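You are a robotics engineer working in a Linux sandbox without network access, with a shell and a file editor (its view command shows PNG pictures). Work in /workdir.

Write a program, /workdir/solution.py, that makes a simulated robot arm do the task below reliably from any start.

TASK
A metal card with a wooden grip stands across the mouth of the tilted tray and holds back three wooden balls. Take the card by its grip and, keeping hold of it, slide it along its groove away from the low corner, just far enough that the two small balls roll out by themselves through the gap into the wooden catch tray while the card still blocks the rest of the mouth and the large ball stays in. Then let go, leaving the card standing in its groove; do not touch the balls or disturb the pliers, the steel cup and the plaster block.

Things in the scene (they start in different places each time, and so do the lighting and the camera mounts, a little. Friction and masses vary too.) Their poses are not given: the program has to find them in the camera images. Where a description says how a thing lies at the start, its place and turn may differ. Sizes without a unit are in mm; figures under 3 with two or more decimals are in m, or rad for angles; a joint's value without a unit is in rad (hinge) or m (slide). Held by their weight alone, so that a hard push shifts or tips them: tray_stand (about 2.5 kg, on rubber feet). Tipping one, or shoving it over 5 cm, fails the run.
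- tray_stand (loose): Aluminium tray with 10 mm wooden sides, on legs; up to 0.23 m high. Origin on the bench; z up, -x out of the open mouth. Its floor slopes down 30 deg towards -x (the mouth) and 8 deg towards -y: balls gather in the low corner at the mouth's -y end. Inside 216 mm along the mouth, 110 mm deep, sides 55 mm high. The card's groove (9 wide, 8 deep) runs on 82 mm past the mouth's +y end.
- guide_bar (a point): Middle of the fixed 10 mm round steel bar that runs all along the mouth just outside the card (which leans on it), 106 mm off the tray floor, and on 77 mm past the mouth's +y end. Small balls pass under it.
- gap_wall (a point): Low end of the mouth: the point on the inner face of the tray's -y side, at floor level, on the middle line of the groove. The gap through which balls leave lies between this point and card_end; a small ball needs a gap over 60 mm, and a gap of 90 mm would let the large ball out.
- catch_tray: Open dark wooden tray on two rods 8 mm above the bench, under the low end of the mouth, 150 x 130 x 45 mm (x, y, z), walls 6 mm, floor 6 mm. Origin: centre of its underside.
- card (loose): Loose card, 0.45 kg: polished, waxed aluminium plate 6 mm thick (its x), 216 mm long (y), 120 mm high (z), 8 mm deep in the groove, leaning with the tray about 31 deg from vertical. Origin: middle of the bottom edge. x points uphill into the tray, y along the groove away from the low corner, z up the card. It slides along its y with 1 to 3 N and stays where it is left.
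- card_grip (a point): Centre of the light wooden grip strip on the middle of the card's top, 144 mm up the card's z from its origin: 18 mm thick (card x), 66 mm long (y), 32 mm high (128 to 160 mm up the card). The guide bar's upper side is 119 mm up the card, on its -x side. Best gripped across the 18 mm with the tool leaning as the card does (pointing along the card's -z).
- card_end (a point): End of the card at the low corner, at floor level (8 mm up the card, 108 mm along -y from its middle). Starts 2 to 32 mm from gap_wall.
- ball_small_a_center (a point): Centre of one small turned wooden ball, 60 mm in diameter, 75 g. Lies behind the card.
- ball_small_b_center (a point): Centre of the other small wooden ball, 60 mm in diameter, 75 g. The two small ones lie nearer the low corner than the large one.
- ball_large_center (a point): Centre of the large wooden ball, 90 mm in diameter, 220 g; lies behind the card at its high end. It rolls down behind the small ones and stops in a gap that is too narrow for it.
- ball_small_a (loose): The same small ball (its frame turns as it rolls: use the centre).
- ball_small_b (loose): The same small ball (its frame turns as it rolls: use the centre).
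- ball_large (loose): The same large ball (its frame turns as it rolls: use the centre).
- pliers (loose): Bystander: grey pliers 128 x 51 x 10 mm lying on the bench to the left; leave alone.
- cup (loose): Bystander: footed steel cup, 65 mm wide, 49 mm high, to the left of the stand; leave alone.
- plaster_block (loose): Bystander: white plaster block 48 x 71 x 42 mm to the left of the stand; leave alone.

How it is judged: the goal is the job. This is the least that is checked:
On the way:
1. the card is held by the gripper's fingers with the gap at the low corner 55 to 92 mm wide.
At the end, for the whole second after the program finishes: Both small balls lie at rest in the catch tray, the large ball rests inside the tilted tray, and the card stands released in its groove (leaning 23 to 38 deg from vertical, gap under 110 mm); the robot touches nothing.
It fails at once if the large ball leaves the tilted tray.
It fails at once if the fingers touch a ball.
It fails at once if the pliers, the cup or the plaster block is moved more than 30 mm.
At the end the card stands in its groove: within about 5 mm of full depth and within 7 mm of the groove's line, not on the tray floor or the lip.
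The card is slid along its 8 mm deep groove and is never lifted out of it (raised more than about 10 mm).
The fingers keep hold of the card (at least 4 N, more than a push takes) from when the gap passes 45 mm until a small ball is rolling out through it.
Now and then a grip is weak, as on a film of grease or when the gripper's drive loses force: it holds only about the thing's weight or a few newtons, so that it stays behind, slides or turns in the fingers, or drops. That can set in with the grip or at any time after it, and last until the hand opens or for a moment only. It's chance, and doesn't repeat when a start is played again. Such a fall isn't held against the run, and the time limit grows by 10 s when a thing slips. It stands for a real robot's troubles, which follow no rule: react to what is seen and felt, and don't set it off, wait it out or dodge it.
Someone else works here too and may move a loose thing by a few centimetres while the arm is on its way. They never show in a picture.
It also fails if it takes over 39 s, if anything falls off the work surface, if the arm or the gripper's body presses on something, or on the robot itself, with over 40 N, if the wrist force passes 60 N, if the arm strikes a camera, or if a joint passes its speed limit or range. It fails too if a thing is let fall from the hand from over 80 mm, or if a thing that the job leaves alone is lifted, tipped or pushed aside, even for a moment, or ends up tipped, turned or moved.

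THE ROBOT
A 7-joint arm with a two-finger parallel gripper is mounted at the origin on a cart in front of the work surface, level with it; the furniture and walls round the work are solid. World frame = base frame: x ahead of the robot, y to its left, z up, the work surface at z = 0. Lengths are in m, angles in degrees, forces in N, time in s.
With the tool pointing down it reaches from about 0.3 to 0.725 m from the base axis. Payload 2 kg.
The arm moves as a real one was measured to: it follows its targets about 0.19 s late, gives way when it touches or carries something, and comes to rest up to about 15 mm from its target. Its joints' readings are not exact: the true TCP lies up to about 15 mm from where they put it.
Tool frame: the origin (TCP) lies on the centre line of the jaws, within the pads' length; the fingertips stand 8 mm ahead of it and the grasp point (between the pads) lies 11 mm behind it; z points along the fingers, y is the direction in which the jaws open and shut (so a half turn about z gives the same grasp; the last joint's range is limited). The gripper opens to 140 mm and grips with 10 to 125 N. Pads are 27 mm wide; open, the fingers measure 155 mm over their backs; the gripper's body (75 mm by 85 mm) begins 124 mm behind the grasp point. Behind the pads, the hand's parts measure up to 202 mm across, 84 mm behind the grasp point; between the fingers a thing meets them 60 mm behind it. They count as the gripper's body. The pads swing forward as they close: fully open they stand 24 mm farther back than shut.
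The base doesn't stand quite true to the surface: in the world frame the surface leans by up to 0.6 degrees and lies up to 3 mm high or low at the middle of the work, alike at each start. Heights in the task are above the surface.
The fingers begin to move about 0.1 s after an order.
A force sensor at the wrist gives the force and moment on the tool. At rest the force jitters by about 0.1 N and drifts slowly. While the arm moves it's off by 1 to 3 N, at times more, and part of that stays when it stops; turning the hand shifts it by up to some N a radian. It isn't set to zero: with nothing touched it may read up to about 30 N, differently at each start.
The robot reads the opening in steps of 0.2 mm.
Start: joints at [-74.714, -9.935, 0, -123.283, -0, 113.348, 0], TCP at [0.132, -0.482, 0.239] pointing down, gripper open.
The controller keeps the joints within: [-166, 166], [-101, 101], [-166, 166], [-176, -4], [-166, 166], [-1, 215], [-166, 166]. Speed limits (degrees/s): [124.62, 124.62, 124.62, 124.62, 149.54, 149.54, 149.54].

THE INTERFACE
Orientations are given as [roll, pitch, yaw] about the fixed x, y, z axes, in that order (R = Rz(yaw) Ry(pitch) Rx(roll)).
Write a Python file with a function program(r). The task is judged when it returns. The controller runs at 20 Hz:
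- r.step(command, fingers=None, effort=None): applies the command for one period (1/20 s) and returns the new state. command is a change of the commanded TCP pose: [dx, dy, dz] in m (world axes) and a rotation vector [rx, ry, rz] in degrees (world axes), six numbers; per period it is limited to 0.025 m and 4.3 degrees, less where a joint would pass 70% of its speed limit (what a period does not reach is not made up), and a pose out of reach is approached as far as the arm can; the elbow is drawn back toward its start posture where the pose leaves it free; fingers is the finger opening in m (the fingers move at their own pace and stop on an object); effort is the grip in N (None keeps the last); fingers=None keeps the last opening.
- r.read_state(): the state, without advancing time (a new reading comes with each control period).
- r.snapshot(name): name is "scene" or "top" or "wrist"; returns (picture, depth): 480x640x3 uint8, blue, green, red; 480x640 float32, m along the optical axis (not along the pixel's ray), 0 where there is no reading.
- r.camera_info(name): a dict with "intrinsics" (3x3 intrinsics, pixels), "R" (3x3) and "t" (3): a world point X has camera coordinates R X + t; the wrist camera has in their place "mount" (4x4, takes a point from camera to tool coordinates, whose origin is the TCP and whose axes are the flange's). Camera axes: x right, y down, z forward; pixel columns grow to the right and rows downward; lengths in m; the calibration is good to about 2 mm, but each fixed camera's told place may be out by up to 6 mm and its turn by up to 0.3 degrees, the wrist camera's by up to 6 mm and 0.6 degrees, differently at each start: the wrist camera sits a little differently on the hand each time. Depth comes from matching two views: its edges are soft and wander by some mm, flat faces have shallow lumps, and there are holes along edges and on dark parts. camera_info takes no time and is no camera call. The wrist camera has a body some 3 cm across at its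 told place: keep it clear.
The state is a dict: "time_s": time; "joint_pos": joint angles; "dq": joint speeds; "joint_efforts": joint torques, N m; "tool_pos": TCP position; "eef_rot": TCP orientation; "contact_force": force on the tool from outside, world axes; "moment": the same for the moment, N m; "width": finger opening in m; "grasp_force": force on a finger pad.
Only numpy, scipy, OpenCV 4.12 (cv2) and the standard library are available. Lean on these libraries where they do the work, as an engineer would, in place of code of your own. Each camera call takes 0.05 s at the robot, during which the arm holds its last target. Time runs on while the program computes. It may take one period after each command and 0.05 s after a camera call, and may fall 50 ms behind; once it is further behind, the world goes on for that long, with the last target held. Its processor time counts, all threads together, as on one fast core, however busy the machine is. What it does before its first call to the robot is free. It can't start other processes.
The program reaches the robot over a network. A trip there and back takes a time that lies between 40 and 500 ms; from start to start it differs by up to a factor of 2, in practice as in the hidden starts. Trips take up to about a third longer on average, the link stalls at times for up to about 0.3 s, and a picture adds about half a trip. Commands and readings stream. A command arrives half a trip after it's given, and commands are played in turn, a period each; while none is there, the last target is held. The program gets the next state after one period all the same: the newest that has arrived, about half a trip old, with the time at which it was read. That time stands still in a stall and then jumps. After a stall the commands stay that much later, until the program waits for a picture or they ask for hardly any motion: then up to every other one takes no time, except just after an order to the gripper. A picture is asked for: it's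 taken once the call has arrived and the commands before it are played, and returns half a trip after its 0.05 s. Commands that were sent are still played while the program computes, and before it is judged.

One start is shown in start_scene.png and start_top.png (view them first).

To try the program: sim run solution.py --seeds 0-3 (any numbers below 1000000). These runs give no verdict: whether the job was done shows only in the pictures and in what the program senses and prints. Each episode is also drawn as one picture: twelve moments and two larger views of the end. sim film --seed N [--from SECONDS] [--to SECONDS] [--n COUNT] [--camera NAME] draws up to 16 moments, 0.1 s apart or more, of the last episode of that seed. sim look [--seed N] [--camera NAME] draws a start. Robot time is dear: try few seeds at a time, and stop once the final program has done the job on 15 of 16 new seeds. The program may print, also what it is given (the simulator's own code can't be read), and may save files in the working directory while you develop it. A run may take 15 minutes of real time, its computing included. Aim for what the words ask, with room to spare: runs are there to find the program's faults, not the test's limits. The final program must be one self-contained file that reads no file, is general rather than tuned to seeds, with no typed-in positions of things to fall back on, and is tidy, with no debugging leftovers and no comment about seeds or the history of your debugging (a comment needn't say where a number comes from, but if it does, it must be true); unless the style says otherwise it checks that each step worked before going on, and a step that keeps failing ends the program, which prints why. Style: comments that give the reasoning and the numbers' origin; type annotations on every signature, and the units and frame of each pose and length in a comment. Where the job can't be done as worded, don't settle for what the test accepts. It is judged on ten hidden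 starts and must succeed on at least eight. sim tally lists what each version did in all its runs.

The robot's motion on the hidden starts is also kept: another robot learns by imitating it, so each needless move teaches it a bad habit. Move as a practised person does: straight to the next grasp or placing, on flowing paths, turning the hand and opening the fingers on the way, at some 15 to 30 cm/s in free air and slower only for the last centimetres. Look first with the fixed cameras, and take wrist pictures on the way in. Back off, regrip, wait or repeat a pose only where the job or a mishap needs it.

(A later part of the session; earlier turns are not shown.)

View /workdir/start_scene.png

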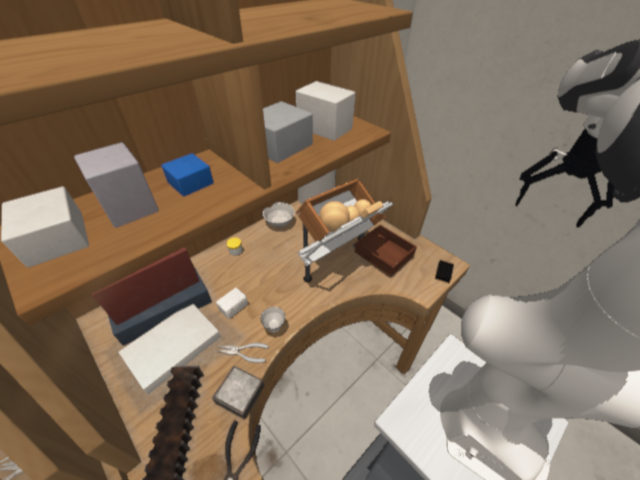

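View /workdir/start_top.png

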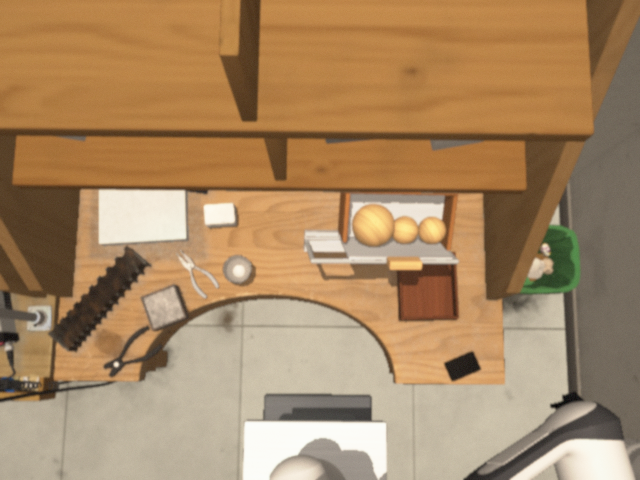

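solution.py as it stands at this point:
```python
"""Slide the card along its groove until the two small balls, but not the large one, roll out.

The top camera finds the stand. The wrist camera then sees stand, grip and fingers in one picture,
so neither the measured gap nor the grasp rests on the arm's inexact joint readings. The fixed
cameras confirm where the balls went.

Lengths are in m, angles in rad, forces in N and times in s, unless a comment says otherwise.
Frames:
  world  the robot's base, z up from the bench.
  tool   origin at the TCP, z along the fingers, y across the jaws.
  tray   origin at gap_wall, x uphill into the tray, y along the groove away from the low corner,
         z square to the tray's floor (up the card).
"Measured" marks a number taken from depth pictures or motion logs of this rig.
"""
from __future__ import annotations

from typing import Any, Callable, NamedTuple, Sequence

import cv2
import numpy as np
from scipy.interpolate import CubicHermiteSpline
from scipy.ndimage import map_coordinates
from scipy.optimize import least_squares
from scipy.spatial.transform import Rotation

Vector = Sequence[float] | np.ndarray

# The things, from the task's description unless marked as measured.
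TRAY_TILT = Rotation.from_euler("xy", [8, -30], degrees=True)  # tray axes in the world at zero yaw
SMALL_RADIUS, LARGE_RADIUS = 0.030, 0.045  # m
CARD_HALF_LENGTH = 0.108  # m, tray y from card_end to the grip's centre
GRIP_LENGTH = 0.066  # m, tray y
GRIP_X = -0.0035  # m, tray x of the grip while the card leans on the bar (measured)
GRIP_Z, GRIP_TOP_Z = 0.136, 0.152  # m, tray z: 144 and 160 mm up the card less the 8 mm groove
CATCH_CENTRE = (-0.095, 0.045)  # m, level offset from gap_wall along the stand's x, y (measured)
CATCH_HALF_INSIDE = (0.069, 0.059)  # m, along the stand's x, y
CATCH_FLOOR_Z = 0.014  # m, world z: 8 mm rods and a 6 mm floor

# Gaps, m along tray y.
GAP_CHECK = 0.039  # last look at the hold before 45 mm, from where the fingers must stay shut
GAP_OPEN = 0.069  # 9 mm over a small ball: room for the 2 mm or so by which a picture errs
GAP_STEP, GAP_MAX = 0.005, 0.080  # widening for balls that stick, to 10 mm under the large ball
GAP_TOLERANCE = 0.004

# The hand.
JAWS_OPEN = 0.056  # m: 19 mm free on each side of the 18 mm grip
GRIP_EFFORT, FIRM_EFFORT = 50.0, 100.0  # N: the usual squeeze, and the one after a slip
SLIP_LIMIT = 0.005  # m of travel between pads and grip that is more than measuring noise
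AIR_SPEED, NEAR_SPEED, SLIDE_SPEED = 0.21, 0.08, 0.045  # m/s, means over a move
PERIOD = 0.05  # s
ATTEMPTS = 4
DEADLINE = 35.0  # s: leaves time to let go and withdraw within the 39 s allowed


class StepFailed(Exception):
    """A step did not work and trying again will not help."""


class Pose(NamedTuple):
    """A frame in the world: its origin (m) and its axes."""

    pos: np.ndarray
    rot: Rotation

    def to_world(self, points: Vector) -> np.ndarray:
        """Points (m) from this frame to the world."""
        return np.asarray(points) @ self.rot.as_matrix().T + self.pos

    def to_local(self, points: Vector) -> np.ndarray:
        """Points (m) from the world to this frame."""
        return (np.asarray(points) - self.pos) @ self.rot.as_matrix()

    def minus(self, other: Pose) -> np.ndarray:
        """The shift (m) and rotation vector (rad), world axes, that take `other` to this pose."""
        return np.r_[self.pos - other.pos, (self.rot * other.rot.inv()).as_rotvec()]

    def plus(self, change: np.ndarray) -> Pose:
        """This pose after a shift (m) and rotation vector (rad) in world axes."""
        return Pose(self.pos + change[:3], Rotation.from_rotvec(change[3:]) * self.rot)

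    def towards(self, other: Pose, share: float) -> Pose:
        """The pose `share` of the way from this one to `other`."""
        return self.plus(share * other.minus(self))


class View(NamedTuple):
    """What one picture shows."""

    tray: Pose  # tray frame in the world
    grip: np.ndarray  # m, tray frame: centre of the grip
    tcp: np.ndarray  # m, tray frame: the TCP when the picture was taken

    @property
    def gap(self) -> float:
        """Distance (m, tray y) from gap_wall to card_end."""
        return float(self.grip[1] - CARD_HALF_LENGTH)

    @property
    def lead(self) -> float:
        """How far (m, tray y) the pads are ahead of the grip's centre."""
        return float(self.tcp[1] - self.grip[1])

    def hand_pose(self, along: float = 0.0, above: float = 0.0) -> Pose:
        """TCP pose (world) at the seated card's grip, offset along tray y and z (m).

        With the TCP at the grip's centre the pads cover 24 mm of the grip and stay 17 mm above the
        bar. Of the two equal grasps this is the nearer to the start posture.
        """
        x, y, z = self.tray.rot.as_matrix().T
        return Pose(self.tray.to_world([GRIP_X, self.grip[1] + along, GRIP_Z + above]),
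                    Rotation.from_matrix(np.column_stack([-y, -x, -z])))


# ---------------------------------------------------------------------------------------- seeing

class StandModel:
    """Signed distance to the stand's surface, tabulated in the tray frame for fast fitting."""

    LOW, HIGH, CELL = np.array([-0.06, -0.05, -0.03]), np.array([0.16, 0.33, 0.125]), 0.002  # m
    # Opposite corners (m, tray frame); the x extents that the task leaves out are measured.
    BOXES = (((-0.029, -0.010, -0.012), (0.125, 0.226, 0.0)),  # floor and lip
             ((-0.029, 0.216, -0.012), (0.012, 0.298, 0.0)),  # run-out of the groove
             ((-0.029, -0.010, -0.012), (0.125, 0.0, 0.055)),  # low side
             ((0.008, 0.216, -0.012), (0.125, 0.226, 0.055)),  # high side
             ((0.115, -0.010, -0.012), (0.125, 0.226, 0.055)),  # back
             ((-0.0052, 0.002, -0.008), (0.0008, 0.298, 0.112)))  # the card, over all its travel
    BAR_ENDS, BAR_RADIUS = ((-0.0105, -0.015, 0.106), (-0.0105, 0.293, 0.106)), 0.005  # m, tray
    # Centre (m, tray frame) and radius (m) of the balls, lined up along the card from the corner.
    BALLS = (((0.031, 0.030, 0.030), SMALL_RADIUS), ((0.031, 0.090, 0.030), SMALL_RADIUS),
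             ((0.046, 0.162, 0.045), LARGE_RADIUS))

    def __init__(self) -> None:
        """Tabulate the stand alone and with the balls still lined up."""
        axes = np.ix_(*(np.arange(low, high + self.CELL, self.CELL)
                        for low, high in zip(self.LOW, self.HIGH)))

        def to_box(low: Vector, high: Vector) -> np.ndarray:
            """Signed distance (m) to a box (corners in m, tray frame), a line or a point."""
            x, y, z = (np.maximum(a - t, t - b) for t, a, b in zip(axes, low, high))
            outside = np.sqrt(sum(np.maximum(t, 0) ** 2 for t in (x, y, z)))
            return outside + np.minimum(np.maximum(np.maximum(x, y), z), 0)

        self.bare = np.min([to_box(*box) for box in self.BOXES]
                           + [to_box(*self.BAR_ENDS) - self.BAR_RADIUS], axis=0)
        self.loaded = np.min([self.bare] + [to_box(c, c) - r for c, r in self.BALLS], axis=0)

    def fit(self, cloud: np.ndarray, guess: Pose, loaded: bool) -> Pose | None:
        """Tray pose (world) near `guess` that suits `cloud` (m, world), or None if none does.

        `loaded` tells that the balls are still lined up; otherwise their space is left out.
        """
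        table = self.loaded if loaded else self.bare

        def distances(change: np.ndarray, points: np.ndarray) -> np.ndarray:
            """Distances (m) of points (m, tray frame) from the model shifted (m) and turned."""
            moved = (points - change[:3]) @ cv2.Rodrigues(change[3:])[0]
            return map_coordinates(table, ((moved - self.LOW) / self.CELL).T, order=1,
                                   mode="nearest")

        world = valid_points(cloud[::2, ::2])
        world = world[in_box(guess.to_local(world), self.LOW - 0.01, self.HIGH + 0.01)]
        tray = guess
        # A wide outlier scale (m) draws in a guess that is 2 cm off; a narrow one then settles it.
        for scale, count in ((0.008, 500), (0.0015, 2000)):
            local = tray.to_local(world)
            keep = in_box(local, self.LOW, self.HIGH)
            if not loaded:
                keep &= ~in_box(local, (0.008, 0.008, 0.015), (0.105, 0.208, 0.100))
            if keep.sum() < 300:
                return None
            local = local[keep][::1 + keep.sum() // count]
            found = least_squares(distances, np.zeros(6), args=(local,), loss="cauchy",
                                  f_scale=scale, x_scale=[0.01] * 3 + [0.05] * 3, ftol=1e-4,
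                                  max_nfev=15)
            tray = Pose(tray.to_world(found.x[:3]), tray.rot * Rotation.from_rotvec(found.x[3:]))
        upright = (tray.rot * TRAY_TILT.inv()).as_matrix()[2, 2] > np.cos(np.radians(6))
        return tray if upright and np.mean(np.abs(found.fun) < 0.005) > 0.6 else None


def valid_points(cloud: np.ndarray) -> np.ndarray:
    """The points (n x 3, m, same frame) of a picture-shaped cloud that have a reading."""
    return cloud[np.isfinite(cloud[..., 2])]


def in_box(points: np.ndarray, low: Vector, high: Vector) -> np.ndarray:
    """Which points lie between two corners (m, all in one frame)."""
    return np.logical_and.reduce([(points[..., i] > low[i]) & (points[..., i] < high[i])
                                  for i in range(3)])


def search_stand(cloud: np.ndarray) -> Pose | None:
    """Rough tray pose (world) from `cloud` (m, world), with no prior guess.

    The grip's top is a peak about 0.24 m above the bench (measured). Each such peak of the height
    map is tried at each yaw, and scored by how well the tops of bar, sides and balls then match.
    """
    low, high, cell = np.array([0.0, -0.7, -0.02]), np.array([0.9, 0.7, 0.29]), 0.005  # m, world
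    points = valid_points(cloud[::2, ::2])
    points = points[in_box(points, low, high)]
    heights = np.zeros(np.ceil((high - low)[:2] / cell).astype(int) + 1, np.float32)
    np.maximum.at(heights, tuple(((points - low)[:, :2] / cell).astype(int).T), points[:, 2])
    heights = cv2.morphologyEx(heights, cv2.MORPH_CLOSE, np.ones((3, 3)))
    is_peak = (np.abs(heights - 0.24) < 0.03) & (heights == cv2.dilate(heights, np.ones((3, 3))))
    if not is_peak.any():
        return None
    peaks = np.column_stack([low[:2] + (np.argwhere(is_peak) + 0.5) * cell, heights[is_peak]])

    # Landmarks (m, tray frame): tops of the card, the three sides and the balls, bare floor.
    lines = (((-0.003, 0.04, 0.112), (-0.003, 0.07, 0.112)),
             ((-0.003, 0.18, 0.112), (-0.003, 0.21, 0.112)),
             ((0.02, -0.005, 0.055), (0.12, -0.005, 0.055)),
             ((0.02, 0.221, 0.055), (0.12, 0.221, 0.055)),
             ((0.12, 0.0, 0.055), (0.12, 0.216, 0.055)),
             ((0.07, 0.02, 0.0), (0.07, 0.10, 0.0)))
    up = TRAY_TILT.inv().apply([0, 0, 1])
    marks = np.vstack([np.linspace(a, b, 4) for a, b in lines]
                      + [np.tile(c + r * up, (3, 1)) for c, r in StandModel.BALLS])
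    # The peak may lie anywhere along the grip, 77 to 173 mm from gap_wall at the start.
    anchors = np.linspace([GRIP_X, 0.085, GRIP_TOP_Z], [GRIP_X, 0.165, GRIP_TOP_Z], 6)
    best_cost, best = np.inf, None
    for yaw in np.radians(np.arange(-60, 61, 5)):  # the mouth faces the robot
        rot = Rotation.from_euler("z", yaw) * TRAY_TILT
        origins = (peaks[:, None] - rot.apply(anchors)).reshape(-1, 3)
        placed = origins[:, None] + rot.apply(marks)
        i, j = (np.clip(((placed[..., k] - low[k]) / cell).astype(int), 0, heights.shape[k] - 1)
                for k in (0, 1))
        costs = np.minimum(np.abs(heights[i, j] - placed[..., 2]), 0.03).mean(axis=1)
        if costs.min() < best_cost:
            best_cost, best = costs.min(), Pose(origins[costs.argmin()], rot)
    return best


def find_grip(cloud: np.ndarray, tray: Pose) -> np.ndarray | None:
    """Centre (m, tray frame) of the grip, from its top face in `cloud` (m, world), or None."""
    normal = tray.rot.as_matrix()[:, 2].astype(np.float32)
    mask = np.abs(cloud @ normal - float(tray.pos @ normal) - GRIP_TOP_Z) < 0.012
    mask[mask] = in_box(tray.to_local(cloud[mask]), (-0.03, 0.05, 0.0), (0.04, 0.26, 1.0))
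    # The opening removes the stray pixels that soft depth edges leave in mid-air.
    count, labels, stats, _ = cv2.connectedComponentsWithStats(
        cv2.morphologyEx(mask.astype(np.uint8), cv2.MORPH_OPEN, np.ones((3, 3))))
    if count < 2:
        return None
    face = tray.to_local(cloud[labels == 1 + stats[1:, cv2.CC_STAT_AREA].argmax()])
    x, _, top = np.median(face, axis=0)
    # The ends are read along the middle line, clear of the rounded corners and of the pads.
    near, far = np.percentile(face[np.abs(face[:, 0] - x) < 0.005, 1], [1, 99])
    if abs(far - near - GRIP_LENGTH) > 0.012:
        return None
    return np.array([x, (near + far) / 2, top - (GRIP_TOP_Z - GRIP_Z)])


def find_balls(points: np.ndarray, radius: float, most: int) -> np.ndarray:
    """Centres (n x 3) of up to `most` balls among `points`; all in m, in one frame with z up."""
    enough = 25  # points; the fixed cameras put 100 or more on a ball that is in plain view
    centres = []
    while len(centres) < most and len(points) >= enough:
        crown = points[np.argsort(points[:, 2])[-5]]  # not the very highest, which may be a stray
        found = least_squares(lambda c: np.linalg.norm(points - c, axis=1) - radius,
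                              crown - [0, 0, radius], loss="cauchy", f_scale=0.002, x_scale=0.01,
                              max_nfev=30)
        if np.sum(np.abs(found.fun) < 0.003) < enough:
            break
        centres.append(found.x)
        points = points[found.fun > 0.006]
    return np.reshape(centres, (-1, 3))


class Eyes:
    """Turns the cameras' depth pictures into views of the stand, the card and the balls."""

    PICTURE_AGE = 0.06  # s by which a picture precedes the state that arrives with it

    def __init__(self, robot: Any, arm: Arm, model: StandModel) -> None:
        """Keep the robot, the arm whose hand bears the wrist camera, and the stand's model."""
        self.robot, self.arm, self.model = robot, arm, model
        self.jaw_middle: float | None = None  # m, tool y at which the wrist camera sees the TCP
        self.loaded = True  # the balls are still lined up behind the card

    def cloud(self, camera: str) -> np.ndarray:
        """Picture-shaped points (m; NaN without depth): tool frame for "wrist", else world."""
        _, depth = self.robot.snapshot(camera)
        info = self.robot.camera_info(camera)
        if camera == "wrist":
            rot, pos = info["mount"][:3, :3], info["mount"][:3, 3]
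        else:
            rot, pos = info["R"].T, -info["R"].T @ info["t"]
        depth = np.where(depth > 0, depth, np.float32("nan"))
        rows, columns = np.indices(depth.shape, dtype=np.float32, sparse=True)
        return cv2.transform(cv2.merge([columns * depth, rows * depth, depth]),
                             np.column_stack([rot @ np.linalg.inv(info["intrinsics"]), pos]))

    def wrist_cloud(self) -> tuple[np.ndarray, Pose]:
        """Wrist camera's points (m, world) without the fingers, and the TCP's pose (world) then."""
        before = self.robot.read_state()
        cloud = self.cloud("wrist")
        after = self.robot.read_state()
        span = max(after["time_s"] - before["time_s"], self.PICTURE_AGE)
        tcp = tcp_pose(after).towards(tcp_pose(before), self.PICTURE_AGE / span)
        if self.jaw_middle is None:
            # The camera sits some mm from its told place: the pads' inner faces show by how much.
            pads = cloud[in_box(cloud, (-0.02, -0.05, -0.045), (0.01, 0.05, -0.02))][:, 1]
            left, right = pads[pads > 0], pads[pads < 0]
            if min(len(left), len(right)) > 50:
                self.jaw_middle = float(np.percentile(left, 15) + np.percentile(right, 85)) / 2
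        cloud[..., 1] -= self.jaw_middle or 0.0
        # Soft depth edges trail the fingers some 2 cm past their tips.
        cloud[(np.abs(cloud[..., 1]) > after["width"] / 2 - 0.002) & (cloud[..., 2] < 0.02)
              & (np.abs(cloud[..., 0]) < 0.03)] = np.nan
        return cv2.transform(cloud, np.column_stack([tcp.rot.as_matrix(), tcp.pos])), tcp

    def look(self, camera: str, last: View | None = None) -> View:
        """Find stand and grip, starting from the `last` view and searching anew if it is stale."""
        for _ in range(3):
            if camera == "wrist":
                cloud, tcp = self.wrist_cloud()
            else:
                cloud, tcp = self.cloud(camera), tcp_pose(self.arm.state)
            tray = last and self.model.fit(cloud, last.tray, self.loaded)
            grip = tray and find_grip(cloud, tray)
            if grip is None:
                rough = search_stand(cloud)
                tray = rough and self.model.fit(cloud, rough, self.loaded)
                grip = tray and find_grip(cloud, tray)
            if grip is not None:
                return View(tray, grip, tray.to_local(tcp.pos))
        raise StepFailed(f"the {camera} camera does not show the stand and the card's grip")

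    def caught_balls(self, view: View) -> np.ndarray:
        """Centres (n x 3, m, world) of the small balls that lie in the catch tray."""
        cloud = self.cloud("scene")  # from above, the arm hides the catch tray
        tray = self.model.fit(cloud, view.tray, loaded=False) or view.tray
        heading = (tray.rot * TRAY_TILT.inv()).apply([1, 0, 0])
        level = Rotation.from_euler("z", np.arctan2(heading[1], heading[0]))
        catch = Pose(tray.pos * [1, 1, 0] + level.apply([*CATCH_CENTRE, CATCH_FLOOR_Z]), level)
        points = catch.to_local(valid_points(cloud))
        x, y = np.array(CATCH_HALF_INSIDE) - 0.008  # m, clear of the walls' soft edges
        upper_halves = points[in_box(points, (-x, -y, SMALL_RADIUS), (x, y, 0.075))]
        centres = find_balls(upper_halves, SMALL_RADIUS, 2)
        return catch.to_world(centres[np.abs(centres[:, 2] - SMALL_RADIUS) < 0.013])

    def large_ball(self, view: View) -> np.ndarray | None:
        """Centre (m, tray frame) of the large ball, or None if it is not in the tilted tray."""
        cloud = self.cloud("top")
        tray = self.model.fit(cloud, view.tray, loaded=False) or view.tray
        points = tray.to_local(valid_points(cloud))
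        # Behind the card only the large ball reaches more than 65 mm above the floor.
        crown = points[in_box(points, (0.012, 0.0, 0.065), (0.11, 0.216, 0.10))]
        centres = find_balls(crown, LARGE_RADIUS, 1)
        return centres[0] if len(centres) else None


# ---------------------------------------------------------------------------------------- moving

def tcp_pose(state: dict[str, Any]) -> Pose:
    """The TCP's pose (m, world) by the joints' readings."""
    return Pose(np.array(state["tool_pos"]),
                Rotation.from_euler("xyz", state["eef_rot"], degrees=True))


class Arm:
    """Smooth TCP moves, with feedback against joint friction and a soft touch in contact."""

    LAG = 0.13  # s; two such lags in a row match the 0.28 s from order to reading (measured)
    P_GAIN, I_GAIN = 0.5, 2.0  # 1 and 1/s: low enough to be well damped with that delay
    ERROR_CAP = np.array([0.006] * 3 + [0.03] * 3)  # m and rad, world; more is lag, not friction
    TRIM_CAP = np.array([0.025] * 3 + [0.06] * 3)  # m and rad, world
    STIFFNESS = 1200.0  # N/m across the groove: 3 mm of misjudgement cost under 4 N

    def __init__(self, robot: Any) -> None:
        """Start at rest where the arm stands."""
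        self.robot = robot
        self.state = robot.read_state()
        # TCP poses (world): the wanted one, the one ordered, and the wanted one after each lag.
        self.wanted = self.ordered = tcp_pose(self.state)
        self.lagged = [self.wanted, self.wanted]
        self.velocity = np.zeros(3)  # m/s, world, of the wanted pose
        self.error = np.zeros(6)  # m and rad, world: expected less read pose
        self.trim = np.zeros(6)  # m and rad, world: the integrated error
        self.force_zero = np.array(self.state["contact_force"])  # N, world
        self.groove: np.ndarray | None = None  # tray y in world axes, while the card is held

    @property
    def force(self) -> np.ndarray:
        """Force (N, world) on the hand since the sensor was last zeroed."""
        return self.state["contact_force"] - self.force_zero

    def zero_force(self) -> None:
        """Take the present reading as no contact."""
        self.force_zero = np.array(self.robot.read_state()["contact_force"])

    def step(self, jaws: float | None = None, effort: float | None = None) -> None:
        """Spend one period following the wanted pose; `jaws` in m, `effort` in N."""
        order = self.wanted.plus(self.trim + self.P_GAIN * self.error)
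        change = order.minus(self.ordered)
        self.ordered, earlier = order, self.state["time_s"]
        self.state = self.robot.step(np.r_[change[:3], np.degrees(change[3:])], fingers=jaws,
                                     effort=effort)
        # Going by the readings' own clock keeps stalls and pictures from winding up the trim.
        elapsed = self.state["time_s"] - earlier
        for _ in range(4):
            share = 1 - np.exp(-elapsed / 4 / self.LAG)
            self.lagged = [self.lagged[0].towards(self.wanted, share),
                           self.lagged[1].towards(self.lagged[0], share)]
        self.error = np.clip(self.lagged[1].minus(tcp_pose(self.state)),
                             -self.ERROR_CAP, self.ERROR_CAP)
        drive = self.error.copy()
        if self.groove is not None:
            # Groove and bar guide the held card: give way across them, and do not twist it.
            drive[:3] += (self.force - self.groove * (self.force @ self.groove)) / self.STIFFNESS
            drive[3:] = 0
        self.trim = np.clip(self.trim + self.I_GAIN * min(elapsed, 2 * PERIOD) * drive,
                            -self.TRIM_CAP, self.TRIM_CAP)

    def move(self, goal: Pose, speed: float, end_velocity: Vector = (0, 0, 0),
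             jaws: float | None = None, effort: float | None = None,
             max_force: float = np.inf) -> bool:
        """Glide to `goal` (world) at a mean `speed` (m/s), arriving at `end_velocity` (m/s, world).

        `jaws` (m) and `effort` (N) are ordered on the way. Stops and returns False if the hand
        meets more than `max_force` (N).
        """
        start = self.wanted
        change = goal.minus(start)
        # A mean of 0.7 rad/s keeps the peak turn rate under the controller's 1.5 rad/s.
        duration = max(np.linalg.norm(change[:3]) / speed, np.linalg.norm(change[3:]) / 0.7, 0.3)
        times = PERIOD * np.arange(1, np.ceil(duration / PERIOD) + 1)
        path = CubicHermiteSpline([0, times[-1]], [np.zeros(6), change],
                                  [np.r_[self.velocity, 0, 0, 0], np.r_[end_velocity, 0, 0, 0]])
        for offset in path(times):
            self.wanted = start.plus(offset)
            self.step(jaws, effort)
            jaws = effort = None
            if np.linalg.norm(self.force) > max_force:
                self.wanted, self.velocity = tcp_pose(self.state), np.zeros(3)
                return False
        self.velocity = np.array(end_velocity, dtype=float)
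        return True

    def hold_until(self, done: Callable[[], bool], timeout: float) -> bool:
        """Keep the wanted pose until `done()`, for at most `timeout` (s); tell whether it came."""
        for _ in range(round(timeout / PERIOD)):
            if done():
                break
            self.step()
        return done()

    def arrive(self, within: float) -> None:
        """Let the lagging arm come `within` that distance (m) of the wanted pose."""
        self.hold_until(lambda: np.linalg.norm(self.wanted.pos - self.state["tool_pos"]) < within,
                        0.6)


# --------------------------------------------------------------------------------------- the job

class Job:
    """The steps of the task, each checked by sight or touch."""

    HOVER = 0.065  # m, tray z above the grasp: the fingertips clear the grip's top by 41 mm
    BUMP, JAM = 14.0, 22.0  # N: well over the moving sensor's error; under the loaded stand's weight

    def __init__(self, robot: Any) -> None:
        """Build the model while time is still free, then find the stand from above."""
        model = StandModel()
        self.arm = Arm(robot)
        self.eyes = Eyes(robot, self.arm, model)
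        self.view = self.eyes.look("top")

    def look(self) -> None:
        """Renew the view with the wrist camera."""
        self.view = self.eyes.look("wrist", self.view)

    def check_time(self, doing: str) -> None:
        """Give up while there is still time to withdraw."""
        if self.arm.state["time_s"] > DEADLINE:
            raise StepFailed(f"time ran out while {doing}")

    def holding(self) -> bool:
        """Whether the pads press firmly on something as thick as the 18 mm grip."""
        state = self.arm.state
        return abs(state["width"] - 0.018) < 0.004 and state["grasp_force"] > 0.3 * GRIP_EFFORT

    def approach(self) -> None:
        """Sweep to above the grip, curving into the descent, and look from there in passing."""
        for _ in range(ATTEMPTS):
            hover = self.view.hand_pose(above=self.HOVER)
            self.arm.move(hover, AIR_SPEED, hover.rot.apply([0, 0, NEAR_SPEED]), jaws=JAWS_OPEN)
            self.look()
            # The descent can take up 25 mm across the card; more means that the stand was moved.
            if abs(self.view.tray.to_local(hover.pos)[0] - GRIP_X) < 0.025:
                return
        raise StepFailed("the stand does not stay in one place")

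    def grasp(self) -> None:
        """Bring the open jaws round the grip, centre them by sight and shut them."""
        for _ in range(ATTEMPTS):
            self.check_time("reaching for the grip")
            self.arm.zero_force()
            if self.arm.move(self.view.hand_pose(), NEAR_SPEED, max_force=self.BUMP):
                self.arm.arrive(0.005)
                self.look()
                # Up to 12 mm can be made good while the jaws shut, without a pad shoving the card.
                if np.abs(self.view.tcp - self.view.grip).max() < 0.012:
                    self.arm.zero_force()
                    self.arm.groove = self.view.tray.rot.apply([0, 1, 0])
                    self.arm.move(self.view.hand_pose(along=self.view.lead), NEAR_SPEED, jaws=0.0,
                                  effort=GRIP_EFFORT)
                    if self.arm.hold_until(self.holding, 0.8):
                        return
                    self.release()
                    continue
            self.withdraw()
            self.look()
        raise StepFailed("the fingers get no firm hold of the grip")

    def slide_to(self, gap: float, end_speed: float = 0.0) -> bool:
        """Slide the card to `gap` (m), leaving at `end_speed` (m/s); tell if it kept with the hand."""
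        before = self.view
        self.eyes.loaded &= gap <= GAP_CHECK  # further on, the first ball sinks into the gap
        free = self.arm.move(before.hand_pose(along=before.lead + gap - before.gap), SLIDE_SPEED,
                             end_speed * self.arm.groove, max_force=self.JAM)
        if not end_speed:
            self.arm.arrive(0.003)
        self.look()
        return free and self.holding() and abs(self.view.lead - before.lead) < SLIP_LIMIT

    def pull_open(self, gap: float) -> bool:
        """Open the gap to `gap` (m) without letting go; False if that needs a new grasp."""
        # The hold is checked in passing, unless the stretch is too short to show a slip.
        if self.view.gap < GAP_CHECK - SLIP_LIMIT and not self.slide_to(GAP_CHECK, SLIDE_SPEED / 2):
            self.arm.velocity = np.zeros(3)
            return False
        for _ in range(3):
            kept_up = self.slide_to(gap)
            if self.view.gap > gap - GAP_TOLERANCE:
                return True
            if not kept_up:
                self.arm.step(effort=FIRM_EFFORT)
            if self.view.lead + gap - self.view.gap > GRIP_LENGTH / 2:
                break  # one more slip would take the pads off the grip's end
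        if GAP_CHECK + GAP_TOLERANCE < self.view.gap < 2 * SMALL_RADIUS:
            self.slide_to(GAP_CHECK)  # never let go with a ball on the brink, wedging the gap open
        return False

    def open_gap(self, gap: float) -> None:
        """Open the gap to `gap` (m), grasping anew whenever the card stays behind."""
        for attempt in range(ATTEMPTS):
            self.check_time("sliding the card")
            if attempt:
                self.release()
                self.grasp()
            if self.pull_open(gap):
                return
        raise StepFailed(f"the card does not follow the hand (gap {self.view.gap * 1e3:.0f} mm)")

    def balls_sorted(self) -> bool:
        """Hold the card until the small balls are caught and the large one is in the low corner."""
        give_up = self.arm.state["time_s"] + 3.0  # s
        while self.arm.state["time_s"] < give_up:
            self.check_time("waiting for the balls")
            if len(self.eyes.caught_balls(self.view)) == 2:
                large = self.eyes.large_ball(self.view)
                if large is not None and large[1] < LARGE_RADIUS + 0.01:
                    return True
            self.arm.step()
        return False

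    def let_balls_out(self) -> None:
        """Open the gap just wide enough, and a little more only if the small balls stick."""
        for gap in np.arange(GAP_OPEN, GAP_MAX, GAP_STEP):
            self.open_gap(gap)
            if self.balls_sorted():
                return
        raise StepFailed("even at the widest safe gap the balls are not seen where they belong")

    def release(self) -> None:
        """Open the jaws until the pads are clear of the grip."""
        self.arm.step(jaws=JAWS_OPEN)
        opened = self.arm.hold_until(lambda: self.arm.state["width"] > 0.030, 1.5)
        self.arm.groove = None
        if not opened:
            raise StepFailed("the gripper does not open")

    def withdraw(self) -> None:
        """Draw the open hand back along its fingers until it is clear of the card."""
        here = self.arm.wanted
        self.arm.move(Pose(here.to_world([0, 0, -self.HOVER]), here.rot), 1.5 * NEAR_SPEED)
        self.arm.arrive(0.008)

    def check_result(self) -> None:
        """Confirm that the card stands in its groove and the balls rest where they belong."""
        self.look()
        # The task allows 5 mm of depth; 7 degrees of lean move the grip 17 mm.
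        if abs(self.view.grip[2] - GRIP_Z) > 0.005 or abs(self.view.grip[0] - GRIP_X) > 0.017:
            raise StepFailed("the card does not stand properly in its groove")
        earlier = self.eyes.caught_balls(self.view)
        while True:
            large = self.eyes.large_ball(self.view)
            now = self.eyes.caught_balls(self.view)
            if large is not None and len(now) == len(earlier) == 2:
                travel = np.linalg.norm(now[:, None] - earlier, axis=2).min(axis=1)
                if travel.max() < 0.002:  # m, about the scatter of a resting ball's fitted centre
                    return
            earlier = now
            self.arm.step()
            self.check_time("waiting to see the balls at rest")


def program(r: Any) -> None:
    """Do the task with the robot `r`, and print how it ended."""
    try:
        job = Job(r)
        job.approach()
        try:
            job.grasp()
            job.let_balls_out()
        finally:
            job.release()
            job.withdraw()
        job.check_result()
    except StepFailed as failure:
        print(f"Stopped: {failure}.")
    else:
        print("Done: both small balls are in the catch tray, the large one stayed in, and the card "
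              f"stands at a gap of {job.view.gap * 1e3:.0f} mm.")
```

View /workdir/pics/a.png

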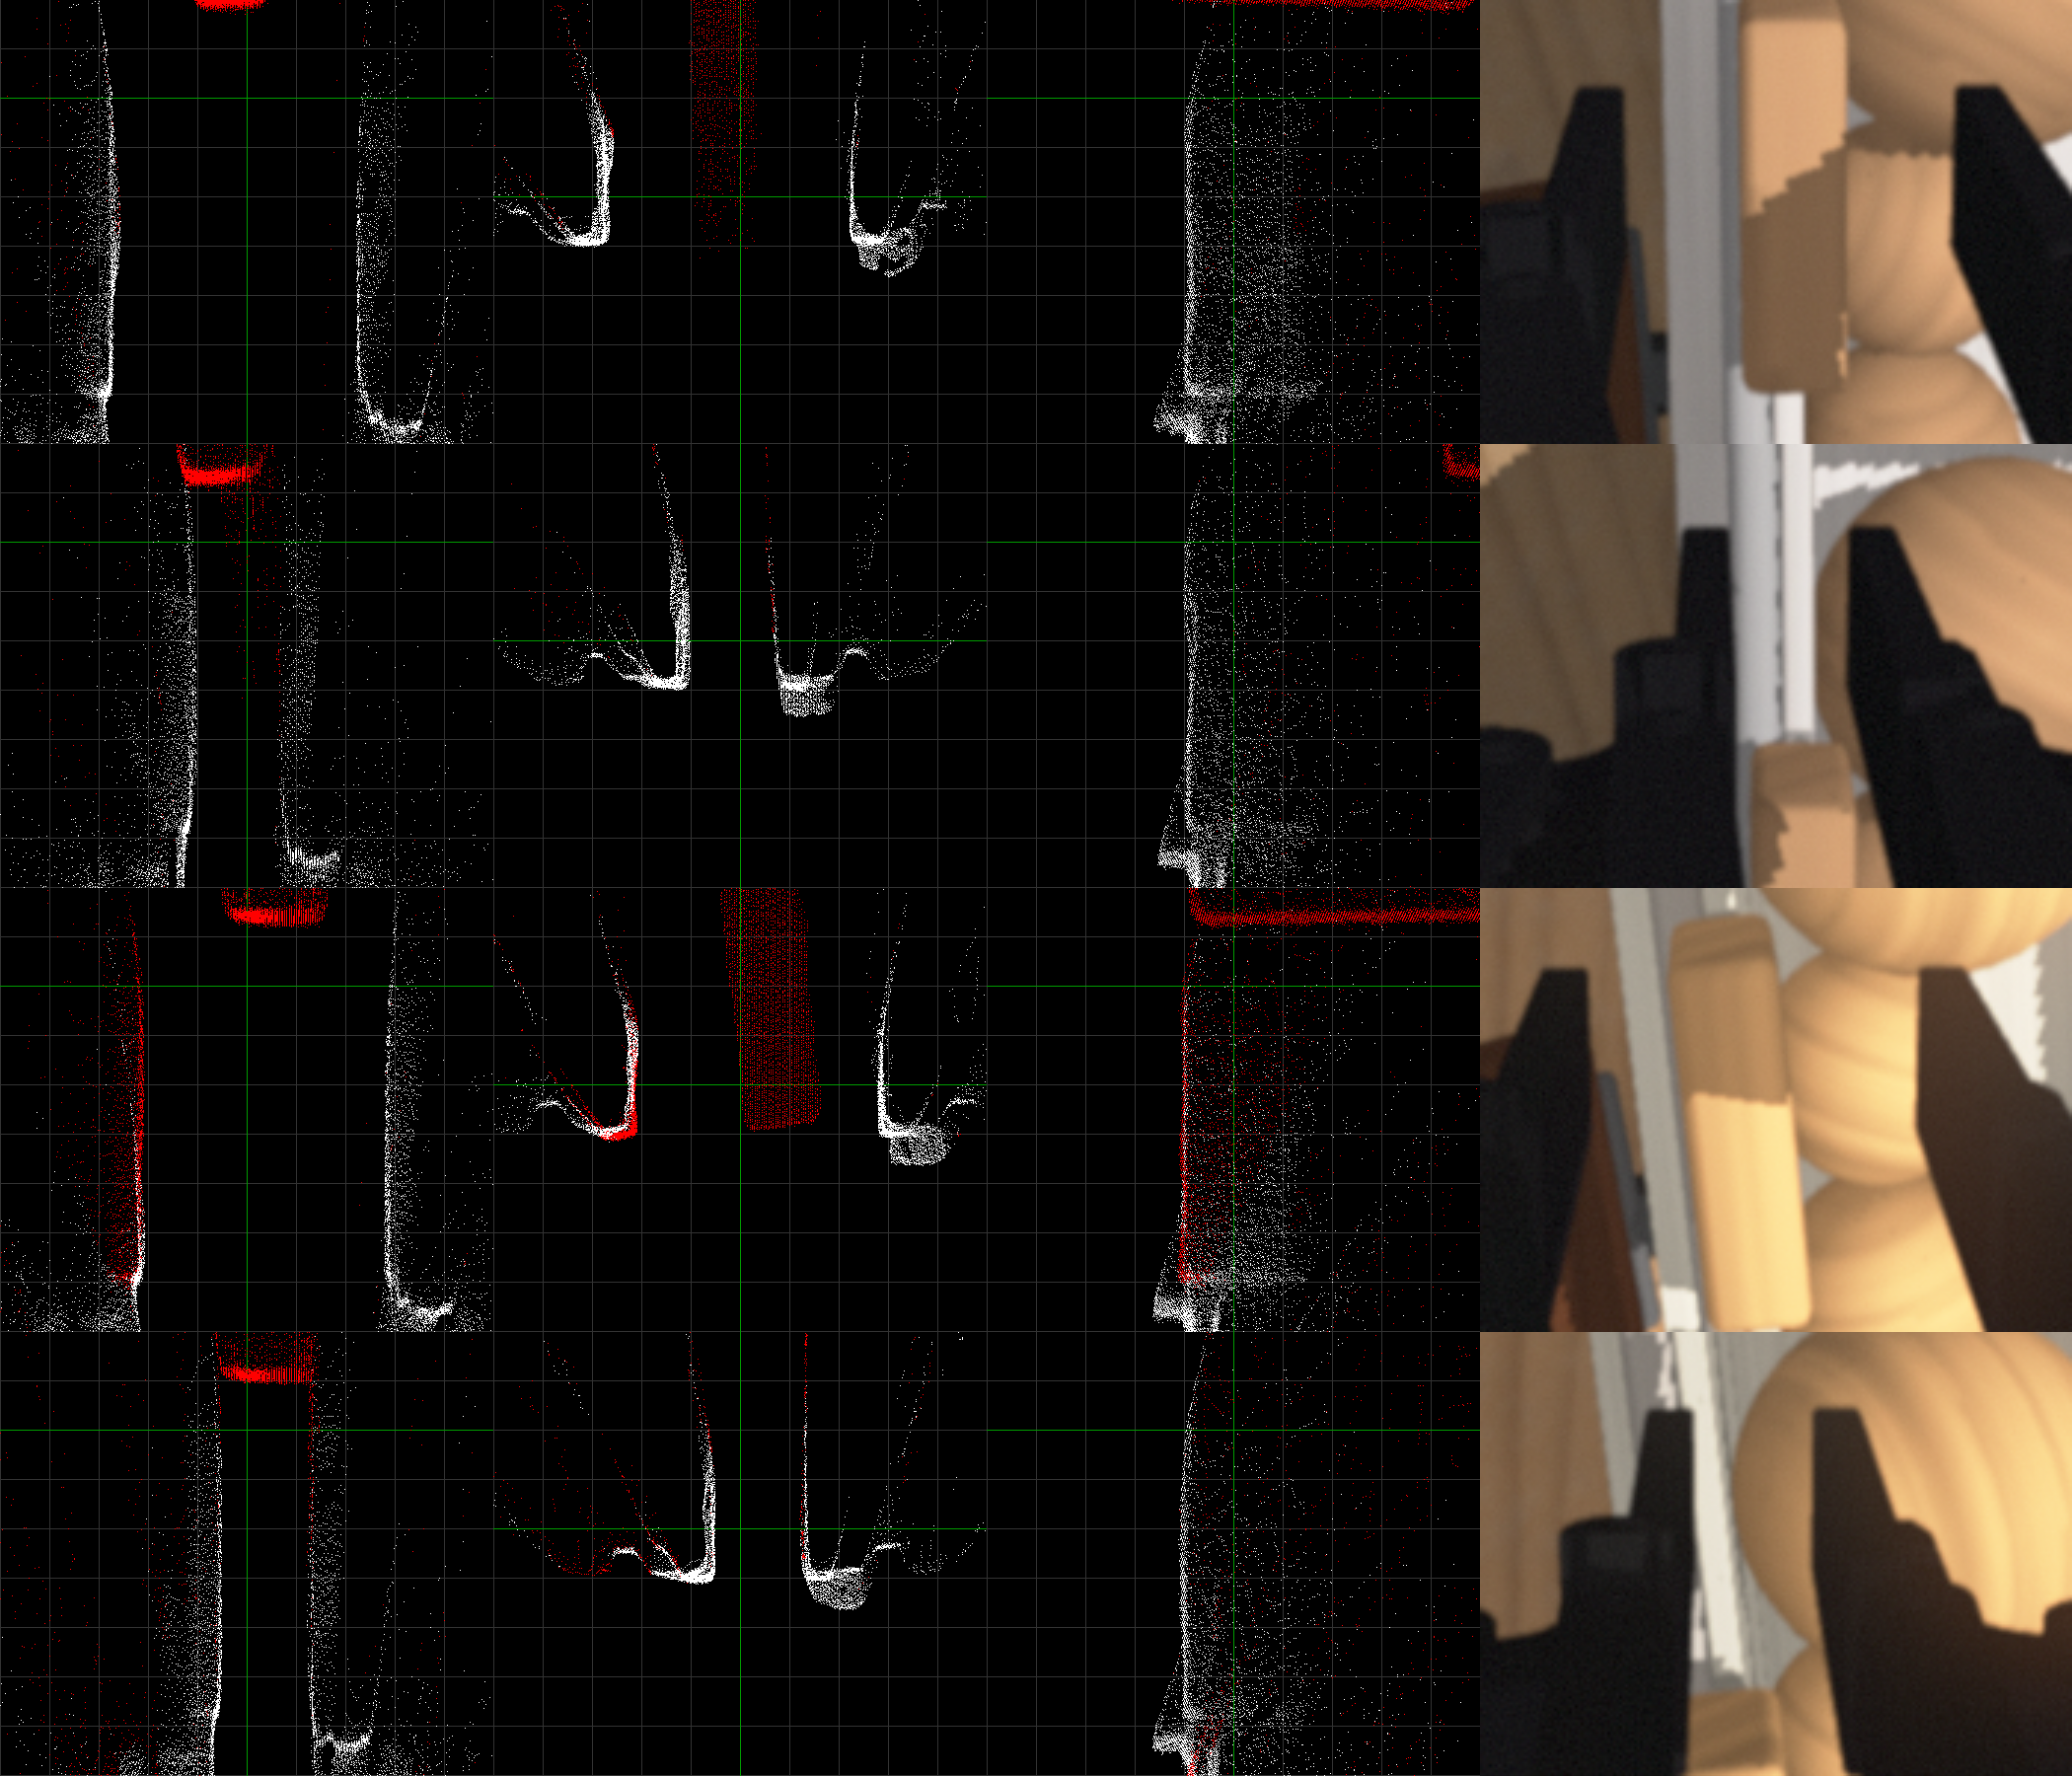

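```bash
cd /workdir; python3 - <<'E'
s=open('solution.py').read()
a=s.index('        world = valid_points(cloud[::2, ::2])\n        world = world[in_box')
b=s.index('        upright = ')
s=s[:a]+'''        world = valid_points(cloud[::2, ::2])
        world = world[in_box(guess.to_local(world), self.LOW - 0.02, self.HIGH + 0.02)]
        tray = guess
        # A wide outlier scale (m) draws in a guess that is 2 cm off; narrow ones then settle it.
        for scale, count in ((0.008, 500), (0.003, 800), (0.0015, 2500)):
            local = tray.to_local(world)
            keep = in_box(local, self.LOW, self.HIGH)
            if not loaded:
                keep &= ~in_box(local, (0.008, 0.012, 0.015), (0.102, 0.204, 0.100))
            if keep.sum() < 250:
                return None
            local = local[keep][::1 + keep.sum() // count]
            # A thin wall also fits by its wrong face, 10 mm off: a scan of shifts gets past that.
            start = np.zeros(6)
            for axis in np.eye(6)[:2]:
                start = min((start + shift * axis for shift in np.linspace(-0.015, 0.015, 11)),
                            key=lambda c: np.log1p((distances(c, local) / scale) ** 2).sum())
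            found = least_squares(distances, start, args=(local,), loss="cauchy", f_scale=scale,
                                  x_scale=[0.01] * 3 + [0.05] * 3, ftol=1e-4, max_nfev=20)
            tray = Pose(tray.to_world(found.x[:3]), tray.rot * Rotation.from_rotvec(found.x[3:]))
'''+s[b:]
s=s.replace("CATCH_CENTRE = (-0.095, 0.045)","CATCH_CENTRE = (-0.100, 0.012)")
open('solution.py','w').write(s)
E
OMP_NUM_THREADS=1 OPENBLAS_NUM_THREADS=1 python3 t1.py 2>&1 | grep -v '^     '
```

```text
rough [ 527.9 -272.4   94.7] [  8. -30. -10.]
top [ 515.2 -271.1   88.8] [  9.  -30.9 -15.2] grip [  5.4 139.9 132.7] gap 31.9 tcp [-192.6 -255.1  334.7] 43ms
large [ 44.6 162.8  41.1]
scene (array([ 503.8, -270.5,   87. ]), array([  9.6, -29.4, -15.9])) []
  catch [-175.4  -52.6  -49.5   85.7]
  catch [-175.4  -17.2  -52.3   83.3]
w0 True [ 504.2 -284.6   91.4] [  7.5 -28.8 -14.3] grip [ -3.7 137.4 135.7] gap 29.4 tcp [-28.3  53.3 234.8] 45ms
w0 False [ 504.  -284.4   91.4] [  7.5 -28.7 -14.3] grip [ -3.9 137.2 135.6] gap 29.2 tcp [-28.4  53.1 234.7] 34ms
w1 True [ 506.7 -287.1   95.5] [  7.2 -29.  -14.1] grip [ -3.6 137.9 135.7] gap 29.9 tcp [  0.1 125.8 214.1] 37ms
w1 False [ 507.1 -287.4   96. ] [  7.1 -29.1 -13.9] grip [ -3.5 138.  135.7] gap 30.0 tcp [  0.2 125.7 214. ] 37ms
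w2 True [ 511.3 -285.3   98.6] [  7.3 -29.3 -13.7] grip [ -3.7 138.8 135.6] gap 30.8 tcp [ -4.2 155.3 172.5] 41ms
w2 False [ 511.4 -285.7   98.7] [  7.2 -29.3 -13.7] grip [ -3.8 139.  135.5] gap 31.0 tcp [ -4.3 155.5 172.5] 42ms
w3 True [ 515.  -285.2  102.1] [  7.2 -29.6 -13.5] grip [ -2.3 139.  135.6] gap 31.0 tcp [ -5.4 212.7 167.5] 42ms
w3 False [ 515.2 -285.7  103.4] [  6.8 -29.5 -13.3] grip [ -2.9 138.6 135.2] gap 30.6 tcp [ -5.7 212.4 167.3] 102ms
w4 True [ 502.7 -280.8   90.7] [  7.5 -27.9 -14.5] grip [ -6.5 138.6 135.4] gap 30.6 tcp [-69.2 184.4 176.8] 43ms
w4 False [ 502.7 -280.8   90.6] [  7.5 -27.9 -14.5] grip [ -6.4 138.6 135.4] gap 30.6 tcp [-69.1 184.4 176.9] 38ms
rough [ 570.9 -221.6   91.3] [  8. -30.  15.]
top [ 565.6 -223.8   86.8] [  8.1 -28.9  13.8] grip [  0.3 122.3 131.8] gap 14.3 tcp [-349.  -95.  384.] 59ms
large [ 44.7 160.   36.7]
scene (array([ 567.2, -233.6,   87.5]), array([  7.9, -27.1,  13.5])) []
  catch [-126.3    6.   -41.3  133.4]
  catch [-171.4  -23.6  -47.3   86.7]
w0 True [ 559.3 -248.1   87.9] [  7.6 -28.3  13.7] grip [ -4.1 123.2 135.4] gap 15.2 tcp [-40.   53.5 236.9] 48ms
w0 False [ 559.4 -248.4   87.8] [  7.7 -28.3  13.6] grip [ -4.2 123.7 135.3] gap 15.7 tcp [-39.9  54.1 236.8] 87ms
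w1 True [ 562.6 -248.8   92.1] [  7.5 -28.7  13.5] grip [ -3.1 122.3 135.5] gap 14.3 tcp [ -0.2 120.9 213.1] 41ms
w1 False [ 559.  -250.9  101.9] [  7.6 -29.6  13.5] grip [ -1.4 122.4 125.1] gap 14.4 tcp [  2.4 120.9 202.3] 41ms
w2 True [ 565.6 -247.3   94.7] [  7.5 -28.8  13.7] grip [ -3.1 123.5 135.4] gap 15.5 tcp [  1.2 148.  165.4] 41ms
w2 False [ 565.7 -247.4   94.8] [  7.5 -28.8  13.7] grip [ -3.3 123.7 135.3] gap 15.7 tcp [  1.  148.1 165.3] 44ms
3 the wrist camera does not show the stand and the card's grip
3 the wrist camera does not show the stand and the card's grip
w4 True [ 561.9 -243.7   90.9] [  7.4 -28.4  13.8] grip [ -8.7 124.8 135. ] gap 16.8 tcp [-87.5 179.5 158.7] 67ms
w4 False [ 561.7 -243.5   90.9] [  7.4 -28.4  13.8] grip [ -8.7 124.6 134.9] gap 16.6 tcp [-87.6 179.3 158.7] 82ms
rough [ 534.5 -181.6   92. ] [  8. -30. -10.]
top [ 525.  -186.8   89.9] [  9.1 -29.8 -11.7] grip [  3.1 135.7 129.5] gap 27.7 tcp [-207.8 -318.3  346. ] 37ms
large [ 47.4 165.3  35.8]
scene (array([ 514.2, -181.6,   80.6]), array([  9.6, -29.6, -13.6])) []
  catch [-175.8  -14.8  -43.7  127.1]
  catch [-175.4  -18.1  -53.4   79.3]
rough [ 541.8 -285.7   93.2] [  8. -30.   5.]
top [ 536.9 -287.3   90.1] [  9.1 -29.6   6.9] grip [  3.5 136.5 130.3] gap 28.5 tcp [-296.2  -89.7  358.6] 44ms
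large [ 47.  161.3  41.1]
scene (array([ 536.1, -280.6,   93.7]), array([  8.2, -29.5,   6.6])) []
  catch [-169.6  -61.1  -50.9  124.4]
  catch [-171.2  -23.1  -48.    85.7]
```

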